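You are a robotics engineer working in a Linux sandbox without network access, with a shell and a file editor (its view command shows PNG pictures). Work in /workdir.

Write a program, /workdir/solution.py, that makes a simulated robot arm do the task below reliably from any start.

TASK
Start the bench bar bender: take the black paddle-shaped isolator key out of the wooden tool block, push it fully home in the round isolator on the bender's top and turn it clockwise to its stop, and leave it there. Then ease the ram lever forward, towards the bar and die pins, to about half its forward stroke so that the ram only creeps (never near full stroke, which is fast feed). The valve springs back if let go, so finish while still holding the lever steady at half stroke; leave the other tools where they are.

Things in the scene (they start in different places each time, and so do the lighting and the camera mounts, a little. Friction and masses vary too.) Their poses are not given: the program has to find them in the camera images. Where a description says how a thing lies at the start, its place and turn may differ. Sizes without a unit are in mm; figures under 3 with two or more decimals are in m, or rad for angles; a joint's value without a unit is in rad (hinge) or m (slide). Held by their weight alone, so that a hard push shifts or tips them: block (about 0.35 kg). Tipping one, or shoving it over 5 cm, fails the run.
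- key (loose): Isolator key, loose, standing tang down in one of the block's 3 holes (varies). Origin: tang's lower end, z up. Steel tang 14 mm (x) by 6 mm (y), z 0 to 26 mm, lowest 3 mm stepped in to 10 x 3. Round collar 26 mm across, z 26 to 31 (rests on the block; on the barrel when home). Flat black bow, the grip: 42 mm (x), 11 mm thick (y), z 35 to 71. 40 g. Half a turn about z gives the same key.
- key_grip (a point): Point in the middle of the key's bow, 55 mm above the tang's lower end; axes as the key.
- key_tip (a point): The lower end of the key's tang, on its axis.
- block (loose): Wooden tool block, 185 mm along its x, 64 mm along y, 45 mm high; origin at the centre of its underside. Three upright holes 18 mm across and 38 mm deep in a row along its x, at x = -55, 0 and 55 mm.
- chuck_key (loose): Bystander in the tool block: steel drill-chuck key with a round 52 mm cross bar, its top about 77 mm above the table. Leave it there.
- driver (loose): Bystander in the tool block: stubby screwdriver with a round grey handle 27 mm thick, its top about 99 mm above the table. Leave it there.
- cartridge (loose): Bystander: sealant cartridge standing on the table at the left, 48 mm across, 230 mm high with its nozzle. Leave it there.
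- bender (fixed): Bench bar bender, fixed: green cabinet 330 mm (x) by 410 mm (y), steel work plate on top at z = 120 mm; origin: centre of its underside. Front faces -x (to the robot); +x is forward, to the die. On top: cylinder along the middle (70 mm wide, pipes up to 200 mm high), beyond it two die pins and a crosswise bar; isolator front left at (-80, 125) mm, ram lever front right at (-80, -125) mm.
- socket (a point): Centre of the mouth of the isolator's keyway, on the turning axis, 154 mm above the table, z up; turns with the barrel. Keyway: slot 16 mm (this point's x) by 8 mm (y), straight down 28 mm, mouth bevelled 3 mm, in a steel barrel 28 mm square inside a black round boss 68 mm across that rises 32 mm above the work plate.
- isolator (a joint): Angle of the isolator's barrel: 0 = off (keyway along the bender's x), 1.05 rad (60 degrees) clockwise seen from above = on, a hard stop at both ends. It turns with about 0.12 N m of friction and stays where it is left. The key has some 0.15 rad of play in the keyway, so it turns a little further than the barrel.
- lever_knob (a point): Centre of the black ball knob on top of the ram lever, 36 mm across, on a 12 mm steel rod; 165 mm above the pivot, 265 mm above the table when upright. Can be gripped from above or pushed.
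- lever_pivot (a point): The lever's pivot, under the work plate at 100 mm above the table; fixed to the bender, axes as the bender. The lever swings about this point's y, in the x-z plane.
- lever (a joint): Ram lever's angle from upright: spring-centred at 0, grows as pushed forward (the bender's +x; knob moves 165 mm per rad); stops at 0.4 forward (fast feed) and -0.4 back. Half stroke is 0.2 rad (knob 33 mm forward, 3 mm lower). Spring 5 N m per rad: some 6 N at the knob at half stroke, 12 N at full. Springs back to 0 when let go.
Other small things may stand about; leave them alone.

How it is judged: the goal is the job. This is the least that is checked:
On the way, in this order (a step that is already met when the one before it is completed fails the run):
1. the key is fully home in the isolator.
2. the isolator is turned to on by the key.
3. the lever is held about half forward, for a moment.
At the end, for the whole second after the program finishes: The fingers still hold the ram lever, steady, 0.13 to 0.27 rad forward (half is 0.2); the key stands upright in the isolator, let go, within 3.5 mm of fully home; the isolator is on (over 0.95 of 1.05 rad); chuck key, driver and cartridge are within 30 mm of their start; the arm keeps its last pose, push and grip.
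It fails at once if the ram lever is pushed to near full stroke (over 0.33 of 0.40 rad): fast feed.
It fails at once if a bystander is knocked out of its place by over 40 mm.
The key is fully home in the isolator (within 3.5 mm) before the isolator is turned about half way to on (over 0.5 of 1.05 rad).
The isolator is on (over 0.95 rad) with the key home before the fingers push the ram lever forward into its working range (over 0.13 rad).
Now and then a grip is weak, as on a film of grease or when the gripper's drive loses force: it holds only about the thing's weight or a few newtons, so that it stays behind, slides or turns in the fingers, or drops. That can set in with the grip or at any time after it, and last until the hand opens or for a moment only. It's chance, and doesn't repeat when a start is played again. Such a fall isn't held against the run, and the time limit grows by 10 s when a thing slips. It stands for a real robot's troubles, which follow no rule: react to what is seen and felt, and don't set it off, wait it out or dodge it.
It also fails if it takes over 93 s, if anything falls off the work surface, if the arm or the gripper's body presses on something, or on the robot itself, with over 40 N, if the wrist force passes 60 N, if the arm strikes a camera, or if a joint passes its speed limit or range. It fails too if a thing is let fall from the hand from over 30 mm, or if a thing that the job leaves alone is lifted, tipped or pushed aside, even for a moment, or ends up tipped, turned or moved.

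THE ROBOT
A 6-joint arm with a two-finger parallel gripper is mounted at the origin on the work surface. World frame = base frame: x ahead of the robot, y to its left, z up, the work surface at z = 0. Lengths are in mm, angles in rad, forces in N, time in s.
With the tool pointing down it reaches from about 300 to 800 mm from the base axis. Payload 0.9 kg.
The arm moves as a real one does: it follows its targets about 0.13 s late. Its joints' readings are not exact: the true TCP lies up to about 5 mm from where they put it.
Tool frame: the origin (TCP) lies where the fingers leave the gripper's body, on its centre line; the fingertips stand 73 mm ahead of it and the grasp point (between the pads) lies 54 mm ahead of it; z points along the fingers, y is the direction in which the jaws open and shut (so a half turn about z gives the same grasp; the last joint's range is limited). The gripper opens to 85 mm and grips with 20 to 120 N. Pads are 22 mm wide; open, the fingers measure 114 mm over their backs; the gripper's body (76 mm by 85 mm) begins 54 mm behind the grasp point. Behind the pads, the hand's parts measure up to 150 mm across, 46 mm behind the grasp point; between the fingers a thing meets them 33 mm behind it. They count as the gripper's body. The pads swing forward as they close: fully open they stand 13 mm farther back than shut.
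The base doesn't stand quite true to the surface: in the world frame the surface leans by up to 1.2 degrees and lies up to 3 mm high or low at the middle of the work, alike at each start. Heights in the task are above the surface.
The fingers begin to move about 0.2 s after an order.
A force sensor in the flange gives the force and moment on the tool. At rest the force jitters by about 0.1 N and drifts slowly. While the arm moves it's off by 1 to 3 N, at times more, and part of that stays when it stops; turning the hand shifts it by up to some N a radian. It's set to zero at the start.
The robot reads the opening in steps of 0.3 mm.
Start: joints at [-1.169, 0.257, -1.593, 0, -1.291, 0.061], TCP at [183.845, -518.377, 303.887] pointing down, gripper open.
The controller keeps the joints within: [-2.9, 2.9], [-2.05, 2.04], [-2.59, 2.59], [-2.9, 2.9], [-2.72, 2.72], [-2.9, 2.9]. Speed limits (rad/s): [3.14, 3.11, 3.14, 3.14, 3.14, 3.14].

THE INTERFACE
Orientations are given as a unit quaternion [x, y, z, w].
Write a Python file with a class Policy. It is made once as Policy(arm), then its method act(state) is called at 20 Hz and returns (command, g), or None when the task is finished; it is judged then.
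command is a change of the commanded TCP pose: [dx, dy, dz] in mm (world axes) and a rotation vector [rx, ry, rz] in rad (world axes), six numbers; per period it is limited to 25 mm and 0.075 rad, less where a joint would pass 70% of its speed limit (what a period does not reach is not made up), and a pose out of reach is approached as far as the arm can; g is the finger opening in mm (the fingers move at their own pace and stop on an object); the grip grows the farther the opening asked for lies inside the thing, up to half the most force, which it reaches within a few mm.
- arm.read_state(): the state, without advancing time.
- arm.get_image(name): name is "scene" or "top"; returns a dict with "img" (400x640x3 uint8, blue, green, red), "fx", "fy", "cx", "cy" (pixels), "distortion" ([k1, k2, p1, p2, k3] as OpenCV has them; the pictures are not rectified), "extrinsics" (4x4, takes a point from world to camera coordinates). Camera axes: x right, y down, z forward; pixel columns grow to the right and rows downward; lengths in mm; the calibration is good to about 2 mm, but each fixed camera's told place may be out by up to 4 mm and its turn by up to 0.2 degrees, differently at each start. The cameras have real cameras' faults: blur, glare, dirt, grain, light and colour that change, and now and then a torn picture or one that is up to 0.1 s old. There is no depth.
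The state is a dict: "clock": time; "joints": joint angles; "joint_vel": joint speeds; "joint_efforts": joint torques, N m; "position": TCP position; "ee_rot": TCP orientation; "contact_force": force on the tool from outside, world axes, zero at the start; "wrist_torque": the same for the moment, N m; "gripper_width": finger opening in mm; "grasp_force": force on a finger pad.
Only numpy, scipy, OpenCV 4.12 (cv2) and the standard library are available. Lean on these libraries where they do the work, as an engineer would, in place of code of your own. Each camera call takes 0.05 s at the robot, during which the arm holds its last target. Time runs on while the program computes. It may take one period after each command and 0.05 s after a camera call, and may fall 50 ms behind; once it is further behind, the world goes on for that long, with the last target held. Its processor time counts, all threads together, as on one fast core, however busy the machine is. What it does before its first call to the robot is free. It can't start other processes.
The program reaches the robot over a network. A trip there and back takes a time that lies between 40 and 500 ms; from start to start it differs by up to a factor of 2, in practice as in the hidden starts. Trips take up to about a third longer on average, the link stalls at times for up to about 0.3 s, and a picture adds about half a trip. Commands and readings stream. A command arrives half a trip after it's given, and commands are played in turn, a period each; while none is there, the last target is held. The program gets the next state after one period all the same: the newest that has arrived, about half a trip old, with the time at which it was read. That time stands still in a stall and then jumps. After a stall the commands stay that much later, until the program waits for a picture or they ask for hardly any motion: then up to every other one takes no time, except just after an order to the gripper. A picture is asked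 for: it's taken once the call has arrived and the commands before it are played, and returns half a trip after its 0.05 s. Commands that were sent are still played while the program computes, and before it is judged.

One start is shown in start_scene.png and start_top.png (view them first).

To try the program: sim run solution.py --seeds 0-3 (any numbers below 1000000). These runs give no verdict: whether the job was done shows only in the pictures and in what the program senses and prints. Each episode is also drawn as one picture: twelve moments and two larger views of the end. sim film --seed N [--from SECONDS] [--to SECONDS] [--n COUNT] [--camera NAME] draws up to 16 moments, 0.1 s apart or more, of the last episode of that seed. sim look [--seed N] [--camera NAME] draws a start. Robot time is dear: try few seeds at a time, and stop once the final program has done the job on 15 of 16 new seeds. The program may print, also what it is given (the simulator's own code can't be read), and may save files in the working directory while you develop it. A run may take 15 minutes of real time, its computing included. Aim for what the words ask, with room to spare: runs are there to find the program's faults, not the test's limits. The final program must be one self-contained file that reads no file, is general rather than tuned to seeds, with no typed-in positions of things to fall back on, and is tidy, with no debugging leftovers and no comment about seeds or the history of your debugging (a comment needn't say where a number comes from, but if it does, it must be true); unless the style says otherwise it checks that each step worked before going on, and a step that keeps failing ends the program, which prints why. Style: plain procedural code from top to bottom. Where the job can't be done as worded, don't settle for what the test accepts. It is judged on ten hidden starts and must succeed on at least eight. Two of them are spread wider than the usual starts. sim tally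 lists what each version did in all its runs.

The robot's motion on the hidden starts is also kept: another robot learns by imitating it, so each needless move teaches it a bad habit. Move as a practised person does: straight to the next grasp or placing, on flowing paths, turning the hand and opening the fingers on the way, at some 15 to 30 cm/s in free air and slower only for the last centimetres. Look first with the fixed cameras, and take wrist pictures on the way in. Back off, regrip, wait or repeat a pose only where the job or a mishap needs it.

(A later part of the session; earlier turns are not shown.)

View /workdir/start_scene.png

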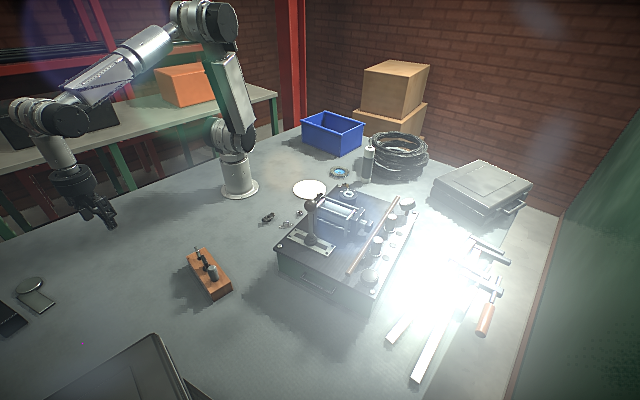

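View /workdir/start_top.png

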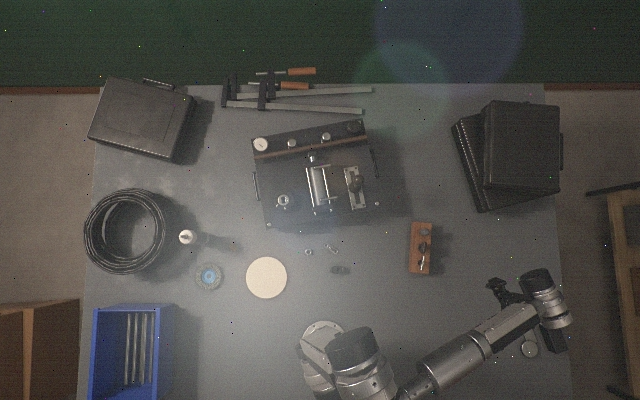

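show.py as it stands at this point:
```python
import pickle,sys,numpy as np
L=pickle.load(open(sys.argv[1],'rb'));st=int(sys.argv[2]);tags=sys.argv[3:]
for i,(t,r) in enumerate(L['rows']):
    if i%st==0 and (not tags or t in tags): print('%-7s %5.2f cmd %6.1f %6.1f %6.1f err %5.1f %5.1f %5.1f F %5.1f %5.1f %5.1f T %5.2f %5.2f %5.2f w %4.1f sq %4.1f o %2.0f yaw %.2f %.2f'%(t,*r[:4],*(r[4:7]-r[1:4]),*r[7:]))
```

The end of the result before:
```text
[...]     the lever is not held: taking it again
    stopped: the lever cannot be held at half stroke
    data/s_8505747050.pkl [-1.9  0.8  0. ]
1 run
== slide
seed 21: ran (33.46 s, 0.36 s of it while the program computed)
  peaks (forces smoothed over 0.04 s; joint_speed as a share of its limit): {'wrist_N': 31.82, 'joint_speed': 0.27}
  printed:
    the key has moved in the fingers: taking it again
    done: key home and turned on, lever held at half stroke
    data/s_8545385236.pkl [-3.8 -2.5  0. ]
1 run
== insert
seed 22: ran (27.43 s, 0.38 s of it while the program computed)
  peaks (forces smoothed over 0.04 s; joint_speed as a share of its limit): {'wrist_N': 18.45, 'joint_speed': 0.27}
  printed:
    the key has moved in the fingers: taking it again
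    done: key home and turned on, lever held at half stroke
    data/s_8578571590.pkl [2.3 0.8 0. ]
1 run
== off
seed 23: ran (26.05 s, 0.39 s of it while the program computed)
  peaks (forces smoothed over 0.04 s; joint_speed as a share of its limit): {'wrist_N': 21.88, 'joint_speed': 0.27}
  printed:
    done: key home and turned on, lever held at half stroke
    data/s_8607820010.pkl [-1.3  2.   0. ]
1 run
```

```bash
cd /workdir; python3 t7.py data/s_85* data/s_86* | sed 's/np.float64//g'; python3 show.py data/s_8505747050.pkl 4 | awk '$2>4' | cut -c1-145;  python3 show.py data/s_8545385236.pkl 4 press_down insert_key let_go lower_open_hand | cut -c1-145
```

View /workdir/pics/a.png

```text
8505747050 home [4.2 0.8 2. ] true-est [-1.9  0.8] b-a [2.  1.6] turn 1.30 Tz 1.16 minsq 0 {'take_key': (2.4), 'grip': (5.3), 'carry_key': (5.6), 'let_go': (1.9), 'lower_open_hand': (4.2), 'press_down': (4.8), 'insert_key': (0.4), 'turn_key': (2.7), 'hold_lever': (2.1), 'swing_lever': (5.8)}
8545385236 home [ 1.2 -3.3  2.2] true-est [-3.8 -2.5] b-a [-6.7 -0.5] turn 1.28 Tz 0.59 minsq 0 {'take_key': (3.0), 'grip': (1.8), 'carry_key': (4.4), 'press_down': (7.6), 'insert_key': (3.4), 'let_go': (1.0), 'lower_open_hand': (1.6), 'turn_key': (2.2), 'hold_lever': (2.7), 'swing_lever': (1.3)}
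8578571590 home [5.4 1.  2.1] true-est [2.3 0.8] b-a [0.2 2.9] turn 1.28 Tz 0.69 minsq 5 {'take_key': (3.0), 'grip': (1.8), 'carry_key': (4.2), 'press_down': (6.0), 'insert_key': (0.4), 'let_go': (1.0), 'lower_open_hand': (1.0), 'turn_key': (2.3), 'hold_lever': (2.7), 'swing_lever': (1.3)}
8607820010 home [ 0.1 -0.4  2. ] true-est [-1.3  2. ] b-a [-2.5  3.3] turn 1.30 Tz 0.73 minsq 60 {'take_key': (3.5), 'grip': (1.0), 'carry_key': (4.0), 'press_down': (5.8), 'insert_key': (1.6), 'turn_key': (2.3), 'let_go': (0.4), 'hold_lever': (2.7), 'swing_lever': (1.3)}
take_key  4.04 cmd  450.5 -381.3   75.0 err   2.5   0.0  50.1 F  -2.1  -1.5   0.7 T -0.03  0.04 -0.04 w 37.9 sq  0.0 o 38 yaw -0.02 -0.04
take_key  4.23 cmd  450.5 -381.3   73.0 err   2.2   0.8  20.1 F  -2.0  -3.8  -0.5 T -0.03  0.02 -0.04 w 37.9 sq  0.0 o  0 yaw -0.02 -0.02
grip     4.42 cmd  450.5 -381.3   73.0 err   1.8   1.0   5.3 F  -2.8  -3.2   0.2 T -0.04  0.03 -0.03 w 37.9 sq  0.0 o  0 yaw -0.02 -0.02
grip     4.62 cmd  450.5 -381.3   73.0 err   0.8   0.1   1.4 F  -2.7  -3.5   0.1 T -0.04  0.03 -0.04 w 32.1 sq  0.0 o  0 yaw -0.02 -0.02
grip     4.84 cmd  450.5 -381.3   73.0 err   0.5  -0.3   1.2 F  -2.8  -1.5   6.1 T  0.31  0.03 -0.04 w 10.0 sq 59.9 o  0 yaw -0.02 -0.02
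carry_key  5.04 cmd  450.5 -381.3   74.6 err   0.4  -0.3  -0.4 F  -3.1  -1.7   6.4 T  0.32  0.04 -0.04 w 10.0 sq 59.9 o 15 yaw -0.02 -0.02
carry_key  5.23 cmd  450.5 -381.3   83.3 err   0.5  -0.3  -9.1 F  -2.9  -1.9   6.6 T  0.31  0.03 -0.03 w 10.0 sq 59.9 o 15 yaw -0.02 -0.02
carry_key  5.43 cmd  450.5 -381.3   97.5 err  -0.9   0.6 -22.8 F  -3.3  -2.9  -0.0 T -0.03  0.03 -0.03 w 15.1 sq  0.0 o  0 yaw -0.02 -0.02
carry_key  5.63 cmd  450.5 -381.3  131.7 err  -1.3   0.6 -44.7 F  -3.1  -3.1   0.7 T -0.04  0.01 -0.04 w 15.1 sq  0.0 o  0 yaw -0.02 -0.02
carry_key  5.83 cmd  450.5 -381.3  181.2 err  -1.0  -0.4 -70.7 F  -3.1  -3.7  -1.4 T -0.02  0.02 -0.04 w  7.8 sq  0.0 o  0 yaw -0.02 -0.02
let_go   6.04 cmd  450.5 -381.3  193.7 err  -1.2  -1.7 -37.4 F  -3.5  -3.4  -1.1 T -0.01  0.01 -0.03 w  0.0 sq  0.0 o 38 yaw -0.02 -0.02
let_go   6.24 cmd  450.5 -381.3  193.7 err  -0.7  -3.1   0.1 F  -3.2  -3.0   2.7 T -0.05  0.03 -0.05 w  0.0 sq  0.0 o 38 yaw -0.02 -0.02
lower_open_hand  6.43 cmd  450.5 -381.3  193.3 err  -1.0  -1.3   1.3 F  -3.6  -3.5   0.5 T -0.04  0.04 -0.05 w 22.0 sq  0.0 o 38 yaw -0.02 -0.02
lower_open_hand  6.63 cmd  450.5 -381.3  179.1 err  -0.2  -0.5  15.7 F  -3.6  -3.9   0.2 T -0.04  0.02 -0.04 w 37.9 sq  0.0 o 38 yaw -0.02 -0.02
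lower_open_hand  6.84 cmd  450.5 -381.3  149.7 err   1.3  -1.3  42.8 F  -3.4  -3.6   1.3 T -0.04  0.02 -0.05 w 37.9 sq  0.0 o 38 yaw -0.02 -0.02
lower_open_hand  7.03 cmd  450.5 -381.3  121.5 err   1.1  -0.4  46.1 F  -4.3  -3.6   2.0 T -0.04  0.03 -0.05 w 37.9 sq  0.0 o 38 yaw -0.02 -0.02
lower_open_hand  7.23 cmd  450.5 -381.3  109.9 err   0.9   0.6  26.7 F  -2.3  -2.3   0.1 T -0.03  0.03 -0.04 w 37.9 sq  0.0 o 38 yaw -0.02 -0.02
lower_open_hand  7.44 cmd  450.5 -381.3  103.9 err   0.9   1.3  10.5 F  -2.3  -3.0   0.0 T -0.05  0.02 -0.04 w 37.9 sq  0.0 o 38 yaw -0.02 -0.02
lower_open_hand  7.62 cmd  450.5 -381.3   97.9 err   0.9   0.5  10.4 F  -2.5  -3.5   0.2 T -0.04  0.02 -0.03 w 37.9 sq  0.0 o 38 yaw -0.02 -0.02
lower_open_hand  7.83 cmd  450.5 -381.3   91.9 err   0.5   0.1  10.3 F  -3.3  -2.3   1.2 T -0.04  0.03 -0.05 w 37.9 sq  0.0 o 38 yaw -0.02 -0.02
lower_open_hand  8.03 cmd  450.5 -381.3   85.9 err   0.3  -0.1   9.8 F  -3.2  -3.2   0.7 T -0.04  0.03 -0.04 w 37.9 sq  0.0 o 38 yaw -0.02 -0.02
lower_open_hand  8.22 cmd  450.5 -381.3   79.9 err   0.2  -0.2  10.0 F  -3.0  -3.2   1.2 T -0.04  0.03 -0.05 w 37.9 sq  0.0 o 38 yaw -0.02 -0.02
lower_open_hand  8.44 cmd  450.5 -381.3   74.2 err   0.2  -0.2   9.3 F  -3.4  -3.3   0.3 T -0.04  0.03 -0.05 w 37.9 sq  0.0 o 38 yaw -0.02 -0.02
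lower_open_hand  8.63 cmd  450.5 -381.3   73.0 err   0.1  -0.2   4.7 F  -3.6  -3.2   0.5 T -0.04  0.03 -0.05 w 37.9 sq  0.0 o 38 yaw -0.02 -0.02
lower_open_hand  8.84 cmd  450.5 -381.3   73.0 err   0.0  -0.1   0.6 F  -3.5  -3.4   0.7 T -0.04  0.04 -0.04 w 37.9 sq  0.0 o 38 yaw -0.02 -0.02
grip     9.03 cmd  450.5 -381.3   73.0 err   0.1  -0.2   0.5 F  -3.6  -3.9   0.5 T -0.05  0.03 -0.04 w 37.9 sq  0.0 o  0 yaw -0.02 -0.02
grip     9.24 cmd  450.5 -381.3   73.0 err   0.1  -0.2   0.5 F  -3.1  -3.7   0.5 T -0.04  0.02 -0.04 w 37.9 sq  0.0 o  0 yaw -0.02 -0.02
grip     9.43 cmd  450.5 -381.3   73.0 err   0.1  -0.2   0.5 F  -3.3  -3.6   0.7 T -0.05  0.03 -0.04 w 18.4 sq  0.0 o  0 yaw -0.02 -0.02
carry_key  9.63 cmd  450.5 -381.3   73.1 err   0.2  -0.3   0.5 F  -2.9  -3.0   6.1 T  0.13 -0.02 -0.04 w 10.0 sq 60.4 o  0 yaw -0.02 -0.02
carry_key  9.83 cmd  450.5 -381.3   78.0 err   0.1  -0.2  -4.4 F  -2.9  -2.8   2.4 T  0.08 -0.10 -0.04 w 10.6 sq 30.1 o  0 yaw -0.02 -0.02
carry_key 10.03 cmd  450.5 -381.3   89.5 err  -0.3   0.0 -15.9 F  -2.7  -3.6   0.2 T -0.06 -0.02 -0.04 w 10.9 sq  6.6 o  0 yaw -0.02 -0.02
carry_key 10.23 cmd  450.5 -381.3  111.3 err  -1.9   1.0 -28.7 F  -3.1  -4.1  -0.7 T -0.03  0.02 -0.03 w 10.9 sq  6.4 o  0 yaw -0.02 -0.02
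carry_key 10.43 cmd  450.5 -381.3  156.2 err  -1.1  -0.2 -55.5 F  -3.9  -3.3  -0.9 T -0.02  0.02 -0.05 w 10.9 sq  6.4 o  0 yaw -0.02 -0.02
carry_key 10.63 cmd  450.5 -381.3  206.2 err  -1.2  -1.3 -66.2 F  -4.9  -2.5  -0.9 T -0.02  0.03 -0.06 w 10.9 sq  6.4 o  0 yaw -0.02 -0.02
carry_key 10.82 cmd  450.5 -381.3  256.2 err  -1.6  -2.4 -70.5 F  -3.1  -3.1  -0.6 T -0.03  0.02 -0.03 w 10.9 sq  6.4 o  0 yaw -0.02 -0.03
carry_key 11.04 cmd  450.9 -379.4  306.0 err  -2.2  -4.7 -64.0 F  -3.9  -4.1  -2.1 T -0.02  0.03 -0.05 w 10.9 sq  6.4 o  0 yaw -0.02 -0.03
carry_key 11.23 cmd  455.6 -351.6  345.8 err  -7.1 -32.1 -56.0 F  -3.9  -3.0  -0.1 T -0.06  0.03 -0.04 w 10.9 sq  6.4 o  0 yaw -0.02 -0.02
carry_key 11.43 cmd  463.4 -306.4  365.1 err -12.0 -60.5 -31.0 F  -3.1  -5.6  -0.3 T -0.05  0.03 -0.06 w 10.9 sq  6.4 o  0 yaw -0.01 -0.02
carry_key 11.63 cmd  471.8 -257.7  372.5 err -11.4 -68.9  -9.6 F  -2.9  -4.1   0.2 T -0.04  0.02 -0.05 w 10.9 sq  6.5 o  0 yaw -0.01 -0.02
carry_key 11.83 cmd  480.3 -208.5  374.0 err -11.2 -69.9   0.4 F  -3.5  -1.9  -1.0 T -0.03  0.04 -0.04 w 10.9 sq  6.5 o  0 yaw -0.01 -0.02
carry_key 12.04 cmd  488.1 -159.1  373.6 err -10.1 -68.0   4.2 F  -3.7  -4.0   0.3 T -0.03  0.04 -0.05 w 10.9 sq  6.5 o  0 yaw -0.00 -0.01
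carry_key 12.23 cmd  494.7 -109.6  372.5 err  -9.7 -69.9   5.2 F  -3.5  -4.0  -0.6 T -0.04  0.02 -0.04 w 10.9 sq  6.5 o  0 yaw -0.00 -0.01
carry_key 12.44 cmd  500.1  -59.9  370.7 err  -7.5 -68.1   6.1 F  -5.1  -3.4  -0.3 T -0.03  0.04 -0.06 w 10.9 sq  6.5 o  0 yaw 0.00 -0.01
carry_key 12.64 cmd  503.9  -10.1  368.0 err  -5.3 -68.2   7.2 F  -3.4  -4.1  -0.6 T -0.04  0.02 -0.04 w 10.9 sq  6.5 o  0 yaw 0.00 -0.00
carry_key 12.84 cmd  506.1   39.7  364.4 err  -3.0 -68.3   9.1 F  -2.5  -3.7  -1.7 T -0.03  0.02 -0.03 w 10.9 sq  6.5 o  0 yaw 0.00 -0.00
carry_key 13.04 cmd  506.3   89.5  359.4 err  -1.2 -68.4  12.7 F  -2.2  -2.6   0.1 T -0.04  0.04 -0.04 w 10.9 sq  6.5 o  0 yaw 0.00 -0.00
carry_key 13.24 cmd  506.2  138.6  350.2 err  -1.2 -68.0  15.3 F  -3.5  -3.9   1.6 T -0.04  0.03 -0.04 w 10.9 sq  6.5 o  0 yaw 0.00 -0.00
carry_key 13.44 cmd  506.0  182.8  330.5 err  -0.7 -63.8  27.9 F  -3.4  -5.7  -0.4 T -0.04  0.04 -0.06 w 10.9 sq  6.5 o  0 yaw 0.00 0.00
carry_key 13.63 cmd  506.0  195.7  293.8 err  -0.3 -32.8  50.5 F  -3.1  -2.6   0.0 T -0.02  0.05 -0.04 w 10.9 sq  6.5 o  0 yaw 0.00 0.00
carry_key 13.83 cmd  506.0  195.7  253.5 err   1.5  -3.8  61.8 F  -3.1  -1.3  -0.2 T  0.01  0.04 -0.05 w 10.9 sq  6.5 o  0 yaw 0.00 0.00
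carry_key 14.04 cmd  506.0  195.7  238.8 err   1.5  -1.7  33.1 F  -1.7  -3.4  -1.9 T -0.03  0.03 -0.03 w 10.9 sq  6.5 o  0 yaw 0.00 0.00
press_down 14.24 cmd  506.0  195.7  238.0 err   1.2  -1.5   8.5 F  -5.0  -3.2  -0.4 T -0.04  0.05 -0.05 w 10.9 sq  6.5 o  0 yaw 0.00 0.00
press_down 14.44 cmd  506.0  195.7  232.8 err   0.7  -0.7   7.4 F  -3.0  -3.0   0.6 T -0.04  0.04 -0.04 w 10.9 sq  6.5 o  0 yaw 0.00 0.00
press_down 14.64 cmd  506.0  195.7  230.2 err   0.4  -0.3   5.9 F  -3.6  -3.8  -0.1 T -0.05  0.03 -0.05 w 10.9 sq  6.5 o  0 yaw 0.00 0.00
press_down 14.83 cmd  506.0  195.7  224.0 err   0.1  -0.3   7.6 F  -3.9  -2.9   0.6 T -0.03  0.04 -0.06 w 10.9 sq  6.5 o  0 yaw 0.00 0.00
press_down 15.03 cmd  506.0  195.7  220.3 err   0.2  -0.2   6.7 F  -2.7  -4.0  -0.0 T -0.05  0.03 -0.04 w 10.9 sq  6.5 o  0 yaw 0.00 0.00
press_down 15.23 cmd  506.0  195.7  214.9 err   0.1  -0.2   7.4 F  -3.6  -4.1   0.5 T -0.05  0.03 -0.05 w 10.9 sq  6.5 o  0 yaw 0.00 0.00
press_down 15.43 cmd  506.0  195.7  210.8 err   0.1  -0.2   6.5 F  -2.7  -3.6   0.2 T -0.04  0.03 -0.05 w 10.9 sq  6.5 o  0 yaw 0.00 0.00
press_down 15.63 cmd  506.0  195.7  209.1 err   0.1  -0.2   3.8 F  -3.9  -3.5  -0.0 T -0.05  0.04 -0.05 w 10.9 sq  6.5 o  0 yaw 0.00 0.00
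press_down 15.84 cmd  506.0  195.7  205.6 err   0.1  -0.2   4.1 F  -2.9  -3.2   0.6 T -0.05  0.04 -0.04 w 10.9 sq  6.5 o  0 yaw 0.00 0.00
press_down 16.04 cmd  506.0  195.7  203.8 err   0.2  -0.1   3.6 F  -3.0  -3.1   0.2 T -0.04  0.02 -0.04 w 10.9 sq  6.5 o  0 yaw 0.00 0.00
press_down 16.23 cmd  506.0  195.7  201.0 err   0.2   0.1   4.3 F  -2.8  -2.4   1.1 T  0.08  0.04 -0.03 w 10.9 sq  6.8 o  0 yaw 0.00 0.00
press_down 16.44 cmd  506.0  195.7  198.9 err   0.1   0.0   3.6 F  -3.7  -3.1   1.5 T  0.13  0.04 -0.04 w 10.9 sq  7.5 o  0 yaw 0.00 0.00
press_down 16.62 cmd  506.0  195.7  193.7 err   0.1   0.0   6.7 F  -3.1  -2.6   1.7 T  0.15  0.03 -0.04 w 10.9 sq  8.1 o  0 yaw 0.00 0.00
press_down 16.84 cmd  506.0  195.7  189.6 err   0.1   0.0   6.8 F  -3.4  -3.4   1.7 T  0.16  0.04 -0.04 w 10.9 sq  7.4 o  0 yaw 0.00 0.00
press_down 17.03 cmd  506.2  196.4  184.9 err  -0.2  -0.5   6.4 F  -3.2   0.9   1.3 T  0.81  0.04 -0.03 w 10.9 sq  6.7 o  0 yaw 0.00 0.00
press_down 17.23 cmd  506.1  196.8  184.1 err   0.2  -0.7   3.6 F  -2.9  -0.9   1.3 T  0.57  0.04 -0.04 w 10.9 sq  5.1 o  0 yaw 0.00 0.00
press_down 17.44 cmd  506.0  196.4  180.5 err  -0.1  -0.1   4.2 F  -3.7  -3.2   0.3 T  0.07  0.04 -0.04 w 10.9 sq  6.5 o  0 yaw 0.00 0.00
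press_down 17.64 cmd  506.0  196.4  178.6 err  -0.1  -0.1   3.4 F  -3.1  -3.6   0.2 T -0.04  0.03 -0.04 w 10.9 sq  6.5 o  0 yaw 0.00 0.00
press_down 17.82 cmd  506.0  196.4  175.7 err  -0.0  -0.1   4.3 F  -3.6  -3.4   0.1 T  0.04  0.04 -0.04 w 10.9 sq  6.5 o  0 yaw 0.00 0.00
press_down 18.03 cmd  506.0  196.4  173.4 err   0.1  -0.2   3.8 F  -3.4  -2.8  -0.1 T  0.09  0.03 -0.05 w 10.9 sq  6.5 o  0 yaw 0.00 0.00
press_down 18.24 cmd  506.0  196.4  170.9 err   0.3  -0.1   4.3 F  -4.3  -2.9   8.5 T  0.09  0.24 -0.05 w 10.9 sq 11.1 o  0 yaw 0.00 0.00
insert_key 18.43 cmd  506.2  196.4  170.2 err   1.6  -0.0   4.9 F  -5.1  -4.6  17.4 T -0.22  0.27 -0.08 w 10.9 sq 11.1 o  0 yaw 0.00 0.00
insert_key 18.64 cmd  507.9  196.2  170.2 err   0.7   0.2   4.8 F  -5.1  -5.1  23.2 T -0.36  0.31 -0.09 w 10.9 sq 14.0 o  0 yaw 0.00 0.00
let_go  18.83 cmd  508.3  196.2  170.2 err   0.7   0.2   4.7 F  -5.0  -5.1  30.6 T -0.40  0.38 -0.09 w 11.2 sq 17.6 o 34 yaw 0.00 0.01
let_go  19.03 cmd  508.3  196.2  170.2 err   1.6   0.3   4.7 F  -4.5  -6.6  30.2 T -0.66  0.35 -0.09 w 11.2 sq 17.7 o 34 yaw 0.00 0.01
let_go  19.23 cmd  508.3  196.2  170.2 err   1.6   0.3   4.3 F  -2.5  -3.8  20.2 T -0.17  0.03 -0.04 w 21.8 sq 10.0 o 34 yaw 0.00 0.01
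lower_open_hand 19.44 cmd  508.7  196.2  171.3 err  -0.4   0.1  -0.9 F  -3.2  -3.3   0.5 T -0.03  0.03 -0.04 w 34.0 sq  0.0 o 34 yaw 0.00 0.01
lower_open_hand 19.64 cmd  509.3  196.3  177.0 err  -1.2   0.4  -6.7 F  -3.4  -3.2   0.4 T -0.03  0.03 -0.05 w 34.0 sq  0.0 o 34 yaw 0.00 0.01
lower_open_hand 19.82 cmd  509.4  196.4  182.6 err  -2.0  -0.6 -11.1 F  -3.9  -3.1   0.7 T -0.03  0.04 -0.05 w 34.0 sq  0.0 o 34 yaw 0.00 0.00
lower_open_hand 20.04 cmd  509.4  196.4  183.5 err  -0.5  -0.4  -4.3 F  -2.9  -3.2   0.4 T -0.03  0.02 -0.05 w 34.0 sq  0.0 o 34 yaw 0.00 0.00
lower_open_hand 20.24 cmd  509.4  196.4  183.5 err   0.0  -0.3  -0.0 F  -3.7  -2.7  -0.2 T -0.02  0.03 -0.06 w 34.0 sq  0.0 o 34 yaw 0.00 0.00
grip    20.44 cmd  509.4  196.4  183.5 err   0.0  -0.3   0.3 F  -3.9  -3.4   0.2 T -0.03  0.03 -0.05 w 34.0 sq  0.0 o  0 yaw 0.00 0.00
grip    20.62 cmd  509.4  196.4  183.5 err   0.1  -0.2   0.4 F  -3.6  -3.4   0.2 T -0.04  0.04 -0.05 w 34.0 sq  0.0 o  0 yaw 0.00 0.00
grip    20.82 cmd  509.4  196.4  183.5 err   0.2  -0.1   0.6 F  -3.1  -2.6   0.9 T  0.03 -0.06 -0.05 w 10.0 sq 60.1 o  0 yaw 0.00 0.00
press_down 21.04 cmd  509.4  196.4  180.5 err   0.2  -0.1   3.6 F  -3.6  -3.2  -0.2 T -0.00  0.04 -0.05 w 10.0 sq 60.1 o  0 yaw 0.00 0.00
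press_down 21.23 cmd  509.4  196.4  179.2 err   0.2  -0.1   5.0 F  -3.8  -3.6  -0.5 T -0.01  0.04 -0.05 w 10.0 sq 60.1 o  0 yaw 0.00 0.00
press_down 21.43 cmd  509.3  196.3  179.1 err   0.9   0.2   4.9 F  -9.0  -4.5   9.6 T -0.33  1.12 -0.06 w 10.0 sq 61.6 o  0 yaw 0.00 0.00
turn_key 21.63 cmd  508.7  196.1  184.3 err   1.4   0.4  -0.3 F  -9.9  -5.0   9.8 T -0.38  1.23 -0.06 w 10.0 sq 61.7 o  0 yaw -0.10 0.00
turn_key 21.83 cmd  509.2  196.3  184.3 err   0.7   0.0  -0.2 F  -4.1  -3.2   0.9 T  0.01  0.36 -0.03 w 10.0 sq 60.3 o  0 yaw -0.28 -0.05
turn_key 22.02 cmd  509.5  196.4  184.3 err   0.1  -0.1  -0.2 F  -4.1  -5.2   0.6 T -0.46  0.23  0.12 w 10.0 sq 60.2 o 19 yaw -0.46 -0.19
turn_key 22.24 cmd  509.3  194.9  184.3 err  -0.0   0.5  -0.2 F  -4.3  -7.5   1.0 T -1.31  0.24  0.15 w 10.0 sq 60.3 o 19 yaw -0.64 -0.39
turn_key 22.43 cmd  508.9  193.7  184.3 err   0.3   1.3  -0.1 F  -2.0  -1.4   0.5 T  0.01 -0.01 -0.01 w 18.7 sq  0.0 o 19 yaw -0.77 -0.57
turn_key 22.63 cmd  508.9  193.7  184.3 err   0.7   0.4   0.2 F  -1.1  -0.1  -0.2 T  0.00  0.01 -0.02 w 19.0 sq  0.0 o 19 yaw -0.77 -0.73
let_go  22.83 cmd  508.9  193.7  184.3 err   0.7   0.3   0.7 F  -1.3  -0.4  -0.3 T  0.08 -0.02  0.02 w 19.0 sq  0.2 o 34 yaw -0.77 -0.77
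let_go  23.04 cmd  508.9  193.7  184.3 err   0.5   0.1   0.8 F  -0.5   0.3   0.1 T  0.12 -0.13  0.01 w 19.0 sq  0.5 o 34 yaw -0.77 -0.77
lower_open_hand 23.23 cmd  508.9  193.7  184.3 err   0.1  -0.0   0.4 F  -1.1  -0.7   0.1 T  0.00  0.00 -0.00 w 34.0 sq  0.0 o 34 yaw -0.72 -0.77
lower_open_hand 23.44 cmd  509.0  193.7  184.0 err  -0.1  -0.0   0.7 F  -1.9  -0.3  -0.2 T  0.00  0.01 -0.01 w 34.0 sq  0.0 o 34 yaw -0.30 -0.75
lower_open_hand 23.58 cmd  509.0  193.7  184.0 err  -0.1  -0.0   0.7 F  -2.5  -1.4   0.1 T -0.01  0.01 -0.00 w 34.0 sq  0.0 o 34 yaw -0.30 -0.60
lower_open_hand 23.83 cmd  509.0  193.7  184.0 err  -0.1  -0.0   0.7 F  -2.4  -1.7  -0.3 T  0.00  0.01 -0.02 w 34.0 sq  0.0 o 34 yaw -0.30 -0.47
< truncated lines 105-130 >
....7 T  0.50  0.02 -0.05 w 33.5 sq 61.6 o 20 yaw -1.57 -1.72
swing_lever 29.23 cmd  509.6  -53.5  264.9 err  -4.1   0.2   1.4 F   0.9   3.4  12.0 T  0.50  0.21 -0.05 w 33.5 sq 61.2 o 20 yaw -1.57 -1.72
swing_lever 29.43 cmd  516.4  -53.5  264.6 err  -8.1   0.1   1.7 F   0.8   6.2  11.0 T  0.98  0.19 -0.05 w 33.5 sq 61.1 o 20 yaw -1.57 -1.72
swing_lever 29.64 cmd  524.2  -53.5  263.9 err  -9.8   0.0   2.2 F   0.9  11.2  11.2 T  1.97  0.22 -0.13 w 33.5 sq 61.2 o 62 yaw -1.57 -1.72
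swing_lever 29.83 cmd  531.6  -53.4  262.8 err -10.0   0.0   2.7 F   0.2  11.7  13.2 T  1.99  0.26 -0.18 w 33.5 sq 61.3 o 62 yaw -1.57 -1.72
swing_lever 30.02 cmd  537.2  -53.4  261.8 err  -9.6  -0.7   0.7 F  -0.7   2.0  -1.5 T  0.19  0.27 -0.08 w 45.5 sq  1.3 o 62 yaw -1.57 -1.72
swing_lever 30.13 cmd  532.2  -53.4  262.7 err  -0.8  -1.4  -1.7 F  -0.1   0.6  -1.4 T -0.00  0.20 -0.01 w 61.1 sq  1.1 o 62 yaw -1.57 -1.72
swing_lever 30.43 cmd  521.1  -53.5  264.2 err  15.3  -1.1  -2.8 F  -0.9  -0.4  -1.9 T -0.13  0.22  0.03 w 61.9 sq  1.2 o 62 yaw -1.57 -1.72
swing_lever 30.64 cmd  510.0  -53.5  264.9 err  23.4  -0.9  -2.7 F   0.4  -0.6  -0.1 T -0.30  0.20  0.09 w 61.9 sq  0.9 o 62 yaw -1.57 -1.72
swing_lever 30.83 cmd  504.9  -53.5  265.0 err  18.5  -0.6  -0.1 F   2.1   0.3  -0.9 T -0.00 -0.06 -0.03 w 61.9 sq  0.2 o 62 yaw -1.57 -1.72
grip    31.03 cmd  504.9  -53.5  265.0 err   7.5  -0.3   1.8 F   1.9   0.3  -0.7 T  0.02 -0.04 -0.03 w 61.9 sq  0.0 o 20 yaw -1.57 -1.72
grip    31.23 cmd  504.9  -53.5  265.0 err   1.3   0.7   2.0 F   2.3   0.3  -0.1 T  0.00 -0.01 -0.02 w 61.9 sq  0.0 o 20 yaw -1.57 -1.72
grip    31.43 cmd  504.9  -53.5  265.0 err   0.6   0.3   0.7 F   2.9  -0.5   0.5 T  0.00 -0.03 -0.02 w 48.8 sq  0.0 o 20 yaw -1.57 -1.72
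swing_lever 31.64 cmd  505.1  -53.5  265.0 err   0.4   0.0   0.9 F   2.9   0.8   3.7 T  0.18 -0.15  0.01 w 33.5 sq 61.7 o 20 yaw -1.57 -1.72
swing_lever 31.83 cmd  508.3  -53.5  265.0 err  -2.8  -0.0   0.9 F   3.2   1.5   4.5 T  0.30 -0.17  0.02 w 33.5 sq 61.8 o 62 yaw -1.57 -1.72
swing_lever 32.04 cmd  514.5  -53.5  264.7 err  -9.0  -0.0   1.2 F   4.7   1.9  -6.6 T  0.24 -0.64  0.01 w 34.0 sq 43.0 o 62 yaw -1.57 -1.72
swing_lever 32.23 cmd  515.3  -53.5  264.7 err  -5.2  -0.2   0.9 F   2.0  -0.3   0.0 T  0.01 -0.06 -0.03 w 61.1 sq  0.0 o 62 yaw -1.57 -1.72
swing_lever 32.43 cmd  511.7  -53.5  264.9 err   4.3  -0.4  -1.1 F   2.0   0.3  -0.1 T  0.01 -0.11 -0.03 w 61.9 sq  0.0 o 62 yaw -1.57 -1.72
swing_lever 32.62 cmd  507.6  -53.5  265.0 err   7.3  -0.6  -0.8 F   2.8   0.8   0.2 T  0.01 -0.09 -0.04 w 61.9 sq  0.0 o 62 yaw -1.57 -1.72
swing_lever 32.83 cmd  505.1  -53.5  265.0 err   5.1  -0.4   0.6 F   1.9   0.6  -0.0 T  0.01 -0.05 -0.03 w 61.9 sq  0.0 o 62 yaw -1.57 -1.72
grip    33.04 cmd  504.9  -53.5  265.0 err   1.3  -0.3   0.9 F   2.0   0.4  -0.3 T  0.01 -0.04 -0.03 w 61.9 sq  0.0 o 20 yaw -1.57 -1.72
grip    33.23 cmd  504.9  -53.5  265.0 err   0.1  -0.3   0.8 F   2.5   0.9  -0.0 T  0.02 -0.03 -0.04 w 61.9 sq  0.0 o 20 yaw -1.57 -1.72
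grip    33.43 cmd  504.9  -53.5  265.0 err   0.1  -0.3   0.6 F   2.7   0.7  -0.2 T  0.02 -0.04 -0.04 w 41.3 sq  0.0 o 20 yaw -1.57 -1.72
swing_lever 33.63 cmd  505.5  -53.5  265.0 err  -0.3  -0.3   1.0 F   2.8  -0.7   3.2 T -0.13 -0.11 -0.06 w 33.5 sq 61.6 o 62 yaw -1.57 -1.72
swing_lever 33.84 cmd  509.6  -53.5  264.9 err  -4.4  -0.3   1.1 F   3.0  -0.6   3.4 T -0.13 -0.11 -0.05 w 33.5 sq 61.6 o 62 yaw -1.57 -1.72
swing_lever 34.03 cmd  516.4  -53.5  264.6 err  -9.4  -0.4   1.4 F   2.5   0.1  -0.2 T  0.01 -0.03 -0.03 w 46.6 sq  0.0 o 62 yaw -1.57 -1.72
swing_lever 34.11 cmd  514.6  -53.5  264.7 err  -5.0  -0.5   1.3 F   2.7  -0.3  -0.3 T  0.00 -0.06 -0.02 w 57.8 sq  0.0 o 62 yaw -1.57 -1.72
swing_lever 34.42 cmd  510.7  -53.5  264.9 err   5.5  -0.6  -0.8 F   1.7   0.6   0.0 T  0.02 -0.08 -0.03 w 61.9 sq  0.0 o 62 yaw -1.57 -1.72
swing_lever 34.62 cmd  506.7  -53.5  265.0 err   9.3  -0.8  -0.3 F   2.3   0.1   0.8 T  0.02 -0.08 -0.04 w 61.9 sq  0.0 o 62 yaw -1.57 -1.72
swing_lever 34.83 cmd  504.9  -53.5  265.0 err   6.9  -0.5   0.4 F   2.7  -0.3  -0.7 T -0.00 -0.07 -0.01 w 61.9 sq  0.0 o 62 yaw -1.57 -1.72
grip    35.03 cmd  504.9  -53.5  265.0 err   2.6  -0.3   0.9 F   2.2   0.4   0.0 T  0.01 -0.04 -0.03 w 61.9 sq  0.0 o 20 yaw -1.57 -1.72
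grip    35.23 cmd  504.9  -53.5  265.0 err   0.3  -0.2   1.0 F   2.4  -0.3   0.4 T  0.01 -0.03 -0.02 w 61.9 sq  0.0 o 20 yaw -1.57 -1.72
grip    35.30 cmd  504.9  -53.5  265.0 err   0.1  -0.2   0.9 F   2.6  -0.1   0.4 T  0.01 -0.04 -0.03 w 61.9 sq  0.0 o 20 yaw -1.57 -1.72
grip    35.63 cmd  504.9  -53.5  265.0 err   0.3  -0.3   1.1 F   2.8  -0.5   3.1 T -0.15 -0.12 -0.06 w 33.5 sq 61.6 o 20 yaw -1.57 -1.72
swing_lever 35.83 cmd  507.1  -53.5  265.0 err  -1.9  -0.3   1.1 F   3.0  -0.3   3.3 T -0.13 -0.13 -0.05 w 33.5 sq 61.6 o 62 yaw -1.57 -1.72
swing_lever 36.03 cmd  512.8  -53.5  264.8 err  -7.5  -0.3   1.3 F   3.1  -0.8  -2.3 T -0.20 -0.37 -0.05 w 33.5 sq 61.1 o 62 yaw -1.57 -1.72
swing_lever 36.23 cmd  515.9  -53.5  264.6 err  -6.3  -0.2   1.3 F   3.0   0.6  -0.1 T  0.02 -0.04 -0.03 w 57.8 sq  0.0 o 62 yaw -1.57 -1.72
swing_lever 36.44 cmd  512.8  -53.5  264.8 err   3.3  -0.4  -0.7 F   1.9   0.1  -1.1 T  0.00 -0.11 -0.02 w 61.9 sq  0.0 o 62 yaw -1.57 -1.72
swing_lever 36.63 cmd  508.6  -53.5  265.0 err   6.6  -0.3  -0.8 F   2.3  -0.1  -0.3 T  0.01 -0.08 -0.03 w 61.9 sq  0.0 o 62 yaw -1.57 -1.72
swing_lever 36.83 cmd  505.4  -53.5  265.0 err   5.3  -0.2   0.4 F   2.9   0.5   0.6 T  0.01 -0.05 -0.03 w 61.9 sq  0.0 o 62 yaw -1.57 -1.72
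press_down 10.23 cmd  576.5  231.4  237.8 err   0.5  -0.1   5.3 F  -0.4   0.9  -0.3 T -0.01 -0.01 -0.01 w  8.9 sq 60.9 o  0 yaw -0.17 -0.17
press_down 10.42 cmd  576.5  231.4  231.7 err   0.5  -0.0   8.1 F  -0.2   0.8  -0.2 T -0.00 -0.01 -0.01 w  8.9 sq 60.9 o  0 yaw -0.17 -0.17
press_down 10.57 cmd  576.5  231.4  230.0 err   0.4   0.0   8.2 F  -0.0   0.8  -0.2 T  0.01 -0.01 -0.01 w  8.9 sq 60.9 o  0 yaw -0.17 -0.17
press_down 10.83 cmd  576.5  231.4  224.3 err   0.0  -0.1   7.3 F  -1.0   0.5   0.4 T  0.02 -0.01  0.01 w  8.9 sq 60.9 o  0 yaw -0.17 -0.17
press_down 11.03 cmd  576.5  231.4  221.8 err   0.5   0.1   8.2 F  -2.5  -0.1  11.5 T -0.19  0.30  0.02 w  8.9 sq 62.3 o  0 yaw -0.17 -0.17
press_down 11.22 cmd  576.7  229.9  221.8 err   0.0   0.8   4.6 F  -1.4  -6.3  10.6 T -1.95  0.28 -0.00 w  8.9 sq 62.4 o  0 yaw -0.17 -0.17
press_down 11.42 cmd  576.1  227.5  220.3 err   0.6   2.7   4.9 F  -2.0  -7.5  14.4 T -2.26  0.48 -0.02 w  8.9 sq 63.1 o  0 yaw -0.17 -0.17
press_down 11.62 cmd  575.9  227.0  218.1 err  -0.3   1.5   3.6 F  -2.0  -3.9   0.7 T -1.18  0.17  0.02 w  8.9 sq 61.0 o  0 yaw -0.17 -0.17
press_down 11.82 cmd  575.3  227.0  211.6 err   0.1   0.8   8.1 F  -0.9  -2.3   0.8 T -0.74  0.15  0.01 w  8.9 sq 60.9 o  0 yaw -0.17 -0.17
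press_down 12.03 cmd  575.5  226.8  209.1 err   0.1   0.5   7.2 F  -1.1  -0.8   0.5 T -0.57  0.09 -0.00 w  8.9 sq 60.9 o  0 yaw -0.17 -0.17
press_down 12.23 cmd  575.4  226.7  208.3 err   0.1   0.3   3.7 F  -1.0  -0.5   0.7 T -0.41  0.07 -0.00 w  8.9 sq 60.9 o  0 yaw -0.17 -0.17
press_down 12.43 cmd  575.5  226.7  205.5 err   0.1   0.1   4.3 F  -0.5  -0.2  -0.3 T -0.25  0.02 -0.01 w  8.9 sq 60.9 o  0 yaw -0.17 -0.17
press_down 12.63 cmd  575.6  226.8  204.0 err  -0.0  -0.0   3.9 F  -1.4  -0.0  -0.0 T -0.17  0.01  0.00 w  8.9 sq 60.9 o  0 yaw -0.17 -0.17
press_down 12.83 cmd  575.6  226.8  201.4 err   0.1  -0.0   4.1 F  -0.9   0.4   0.3 T -0.12  0.01  0.01 w  8.9 sq 60.9 o  0 yaw -0.17 -0.17
press_down 13.01 cmd  575.7  226.7  199.7 err   0.2   0.0   4.7 F  -2.1   0.3   5.9 T -0.24  0.26  0.01 w  8.9 sq 61.6 o  0 yaw -0.17 -0.17
press_down 13.23 cmd  575.4  226.4  199.3 err   0.8   0.5   4.9 F  -5.2  -2.0  17.7 T -0.53  0.92  0.02 w  8.9 sq 63.1 o  0 yaw -0.17 -0.17
press_down 13.43 cmd  574.9  226.1  200.0 err   1.4   0.8   4.2 F  -6.7  -2.1  23.0 T -0.63  1.24  0.01 w  8.9 sq 63.8 o  0 yaw -0.17 -0.17
press_down 13.62 cmd  574.6  226.1  200.5 err   1.8   0.7   3.6 F  -7.1  -1.5  29.2 T -0.46  1.39  0.01 w  8.9 sq 64.5 o  0 yaw -0.17 -0.17
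press_down 13.83 cmd  574.5  226.2  200.6 err   1.9   0.6   3.5 F  -7.1  -1.6  29.6 T -0.43  1.37  0.02 w  8.9 sq 64.6 o  0 yaw -0.17 -0.17
press_down 14.03 cmd  574.6  226.2  200.6 err   1.8   0.6   3.5 F  -7.0  -1.4  30.0 T -0.42  1.34  0.01 w  8.9 sq 64.7 o  0 yaw -0.17 -0.17
press_down 14.22 cmd  574.6  226.2  200.6 err   1.8   0.6   3.5 F  -7.0  -1.3  29.9 T -0.42  1.35  0.01 w  8.9 sq 64.7 o  0 yaw -0.17 -0.17
insert_key 14.43 cmd  574.8  226.3  201.9 err   1.6   0.5   2.2 F  -7.0  -1.4  29.8 T -0.42  1.35  0.01 w  8.9 sq 64.7 o  0 yaw -0.17 -0.17
insert_key 14.62 cmd  576.1  226.8  208.9 err   0.2   0.1  -4.7 F  -7.1  -1.6  30.0 T -0.42  1.35  0.01 w  8.9 sq 64.7 o  0 yaw -0.17 -0.17
insert_key 14.83 cmd  576.4  226.8  210.1 err  -0.4  -0.1  -5.8 F  -2.7   1.0  12.4 T  0.01  0.40  0.01 w  8.9 sq 62.4 o  0 yaw -0.17 -0.17
insert_key 15.01 cmd  576.4  226.8  210.1 err  -1.2  -0.6  -4.2 F  -0.4   0.7  -0.8 T -0.03 -0.03 -0.00 w  8.9 sq 60.9 o  0 yaw -0.17 -0.17
insert_key 15.22 cmd  576.4  226.8  210.1 err  -0.4  -0.1  -2.0 F  -0.9   0.5  -0.9 T -0.01 -0.01 -0.00 w  8.9 sq 60.9 o  0 yaw -0.17 -0.17
insert_key 15.43 cmd  575.5  225.1  210.1 err   0.6   1.5  -1.1 F  -1.1   0.5  -1.3 T  0.02  0.16 -0.01 w  8.9 sq 60.9 o  0 yaw -0.17 -0.17
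press_down 15.62 cmd  575.6  225.2  209.1 err   0.7   1.1   1.3 F  -2.4   0.9  -1.0 T  0.10  0.47  0.00 w  8.9 sq 60.8 o  0 yaw -0.17 -0.17
press_down 15.83 cmd  575.4  225.9  206.8 err   0.6  -0.7   5.3 F  -2.6   1.4   0.3 T  0.21  0.59  0.00 w  8.9 sq 60.9 o  0 yaw -0.17 -0.17
press_down 16.02 cmd  575.5  225.2  206.6 err   0.4  -0.1   4.4 F  -2.1   1.4   0.3 T  0.08  0.58 -0.03 w  8.9 sq 60.9 o  0 yaw -0.17 -0.17
press_down 16.23 cmd  575.3  225.1  205.2 err   0.5  -0.1   4.6 F  -1.8   1.3   0.6 T  0.09  0.55 -0.02 w  8.9 sq 60.9 o  0 yaw -0.17 -0.17
press_down 16.43 cmd  575.4  225.0  203.6 err   0.3  -0.1   3.8 F  -1.6   0.8  -0.5 T  0.04  0.35 -0.02 w  8.9 sq 60.9 o  0 yaw -0.17 -0.17
press_down 16.62 cmd  575.6  224.9  201.3 err   0.1  -0.0   4.3 F  -1.9   1.0   0.6 T  0.04  0.21  0.02 w  8.9 sq 60.9 o  0 yaw -0.17 -0.17
press_down 16.82 cmd  575.5  225.0  199.6 err   0.4  -0.0   4.8 F  -3.7   1.2   8.6 T  0.08  0.67  0.00 w  8.9 sq 61.9 o  0 yaw -0.17 -0.17
press_down 17.03 cmd  574.9  225.0  199.3 err   1.2   0.0   4.9 F  -6.6   1.1  17.8 T -0.05  1.31 -0.01 w  8.9 sq 63.1 o  0 yaw -0.17 -0.17
press_down 17.23 cmd  574.3  224.9  200.0 err   2.0   0.1   4.2 F  -8.5   1.2  25.3 T -0.04  1.66 -0.01 w  8.9 sq 64.0 o  0 yaw -0.17 -0.17
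press_down 17.43 cmd  574.0  225.0  200.5 err   2.4   0.0   3.6 F  -9.0   1.2  30.7 T  0.05  1.76 -0.00 w  8.9 sq 64.7 o  0 yaw -0.17 -0.17
press_down 17.62 cmd  573.9  225.0  200.6 err   2.4  -0.1   3.5 F  -8.7   1.6  31.8 T  0.09  1.71  0.00 w  8.9 sq 64.8 o  0 yaw -0.17 -0.17
press_down 17.82 cmd  574.1  225.2  200.6 err   2.1  -0.2   3.5 F  -7.2   2.4  29.3 T  0.24  1.44 -0.01 w  8.9 sq 64.6 o  0 yaw -0.17 -0.17
press_down 18.02 cmd  574.3  225.2  200.6 err   2.0  -0.3   3.5 F  -7.2   2.4  29.4 T  0.24  1.44 -0.01 w  8.9 sq 64.6 o  0 yaw -0.17 -0.17
press_down 18.23 cmd  574.3  225.2  200.6 err   1.9  -0.3   3.5 F  -7.2   2.4  29.4 T  0.24  1.44  0.00 w  8.9 sq 64.6 o  0 yaw -0.17 -0.17
press_down 18.43 cmd  574.3  225.2  200.6 err   1.9  -0.3   3.5 F  -7.3   2.3  29.2 T  0.24  1.44  0.00 w  8.9 sq 64.6 o  0 yaw -0.17 -0.17
press_down 18.61 cmd  574.3  225.2  200.6 err   1.9  -0.3   3.5 F  -7.5   2.1  29.2 T  0.24  1.43 -0.00 w  8.9 sq 64.6 o  0 yaw -0.17 -0.17
insert_key 18.83 cmd  574.3  225.2  200.7 err   1.9  -0.3   3.4 F  -7.2   2.1  29.2 T  0.25  1.44  0.00 w  8.9 sq 64.6 o  0 yaw -0.17 -0.17
insert_key 19.03 cmd  575.2  225.1  205.4 err   1.0  -0.1  -1.3 F  -7.1   2.0  29.1 T  0.24  1.43  0.01 w  8.9 sq 64.6 o  0 yaw -0.17 -0.17
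insert_key 19.23 cmd  576.2  224.9  210.1 err   0.0   0.0  -5.9 F  -7.1   2.1  29.3 T  0.24  1.43 -0.00 w  8.9 sq 64.6 o  0 yaw -0.17 -0.17
insert_key 19.41 cmd  576.2  224.9  210.1 err  -0.7  -0.4  -5.5 F  -0.1   1.8   0.0 T  0.24  0.02 -0.02 w  8.9 sq 60.9 o  0 yaw -0.17 -0.17
insert_key 19.63 cmd  576.2  224.9  210.1 err  -0.5  -0.3  -2.4 F  -0.5   0.3  -0.3 T  0.09  0.03  0.01 w  8.9 sq 60.9 o  0 yaw -0.17 -0.17
insert_key 19.82 cmd  576.3  226.3  210.1 err  -0.6  -1.6  -1.7 F  -0.8   0.4  -0.3 T  0.05  0.16 -0.01 w  8.9 sq 60.9 o  0 yaw -0.17 -0.17
insert_key 20.02 cmd  576.7  229.3  210.1 err  -0.7  -4.5  -0.4 F  -1.9   0.3  -0.8 T  0.06  0.40  0.01 w  8.9 sq 60.8 o  0 yaw -0.17 -0.17
insert_key 20.23 cmd  577.0  232.2  210.1 err  -0.5  -6.9   1.0 F  -4.9   0.5  -1.3 T  0.06  0.93  0.02 w  8.9 sq 60.8 o  0 yaw -0.17 -0.17
insert_key 20.43 cmd  577.3  235.2  210.1 err  -0.7  -7.3   2.6 F  -5.0  -5.9  -1.5 T -1.36  1.01  0.05 w  8.9 sq 60.8 o  0 yaw -0.17 -0.17
insert_key 20.62 cmd  576.1  235.3  210.1 err   0.8  -6.2   2.6 F  -5.6 -10.0   0.0 T -2.30  1.19  0.05 w  8.9 sq 61.2 o  0 yaw -0.17 -0.17
insert_key 20.83 cmd  575.3  232.5  210.1 err   1.8  -2.1   2.6 F  -5.8 -12.8   2.0 T -3.11  1.28  0.05 w  8.9 sq 62.1 o  0 yaw -0.17 -0.17
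let_go  21.03 cmd  575.3  231.1  210.1 err   1.7  -0.8   2.4 F  -4.6 -11.7   3.3 T -2.96  0.99  0.04 w  8.9 sq 62.2 o 34 yaw -0.17 -0.17
let_go  21.23 cmd  575.3  231.1  210.1 err   1.1  -1.4   2.1 F  -1.7 -10.0   1.7 T -2.48  0.45  0.02 w  8.9 sq 61.5 o 34 yaw -0.17 -0.17
let_go  21.43 cmd  575.3  231.1  210.1 err   2.1   0.2   1.9 F  -1.0   0.1   0.1 T -0.10  0.00  0.01 w 19.8 sq  0.2 o 34 yaw -0.17 -0.17
lower_open_hand 21.63 cmd  576.4  231.2  208.4 err  -0.1   0.3   3.1 F  -0.8   0.7   0.6 T  0.00 -0.01  0.00 w 34.0 sq  0.0 o 34 yaw -0.17 -0.17
lower_open_hand 21.82 cmd  577.0  231.3  202.5 err  -1.3   0.3   8.6 F  -0.9   0.4   0.6 T  0.01 -0.01  0.01 w 34.0 sq  0.0 o 34 yaw -0.17 -0.17
lower_open_hand 22.02 cmd  577.3  231.3  196.5 err  -0.2   0.6  13.8 F  -0.4   1.0   0.5 T -0.01 -0.01 -0.01 w 34.0 sq  0.0 o 34 yaw -0.17 -0.17
lower_open_hand 22.23 cmd  577.4  231.3  190.5 err  -0.1  -0.1  11.9 F  -1.1   1.3  -0.6 T -0.03 -0.03 -0.02 w 34.0 sq  0.0 o 34 yaw -0.17 -0.17
lower_open_hand 22.43 cmd  577.4  231.3  184.8 err   0.0  -0.2  10.3 F  -0.1   0.9  -0.0 T -0.01 -0.01 -0.01 w 34.0 sq  0.0 o 34 yaw -0.17 -0.17
lower_open_hand 22.62 cmd  577.4  231.3  183.5 err   0.1  -0.2   5.9 F  -1.2   1.7   0.9 T -0.01 -0.02 -0.00 w 34.0 sq  0.0 o 34 yaw -0.17 -0.17
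lower_open_hand 22.83 cmd  577.4  231.3  183.5 err   0.0  -0.2   0.9 F  -0.7   0.6   0.8 T  0.02  0.01 -0.00 w 34.0 sq  0.0 o 34 yaw -0.17 -0.17
let_go  26.02 cmd  573.3  221.1  184.5 err   0.1  -0.1  -0.6 F  -2.1   1.4  10.6 T  0.24  0.40  0.44 w 10.0 sq 60.7 o 70 yaw -1.49 -1.45
let_go  26.23 cmd  573.3  221.1  184.5 err  -0.0  -0.1  -0.6 F  -3.6   0.5  11.6 T  0.11  0.84  0.53 w 10.0 sq 61.1 o 70 yaw -1.49 -1.47
let_go  26.43 cmd  573.3  221.1  184.5 err  -0.1  -0.2  -0.8 F   0.0  -0.9  -0.8 T -0.02  0.06 -0.03 w 14.8 sq  0.0 o 70 yaw -1.49 -1.48
```

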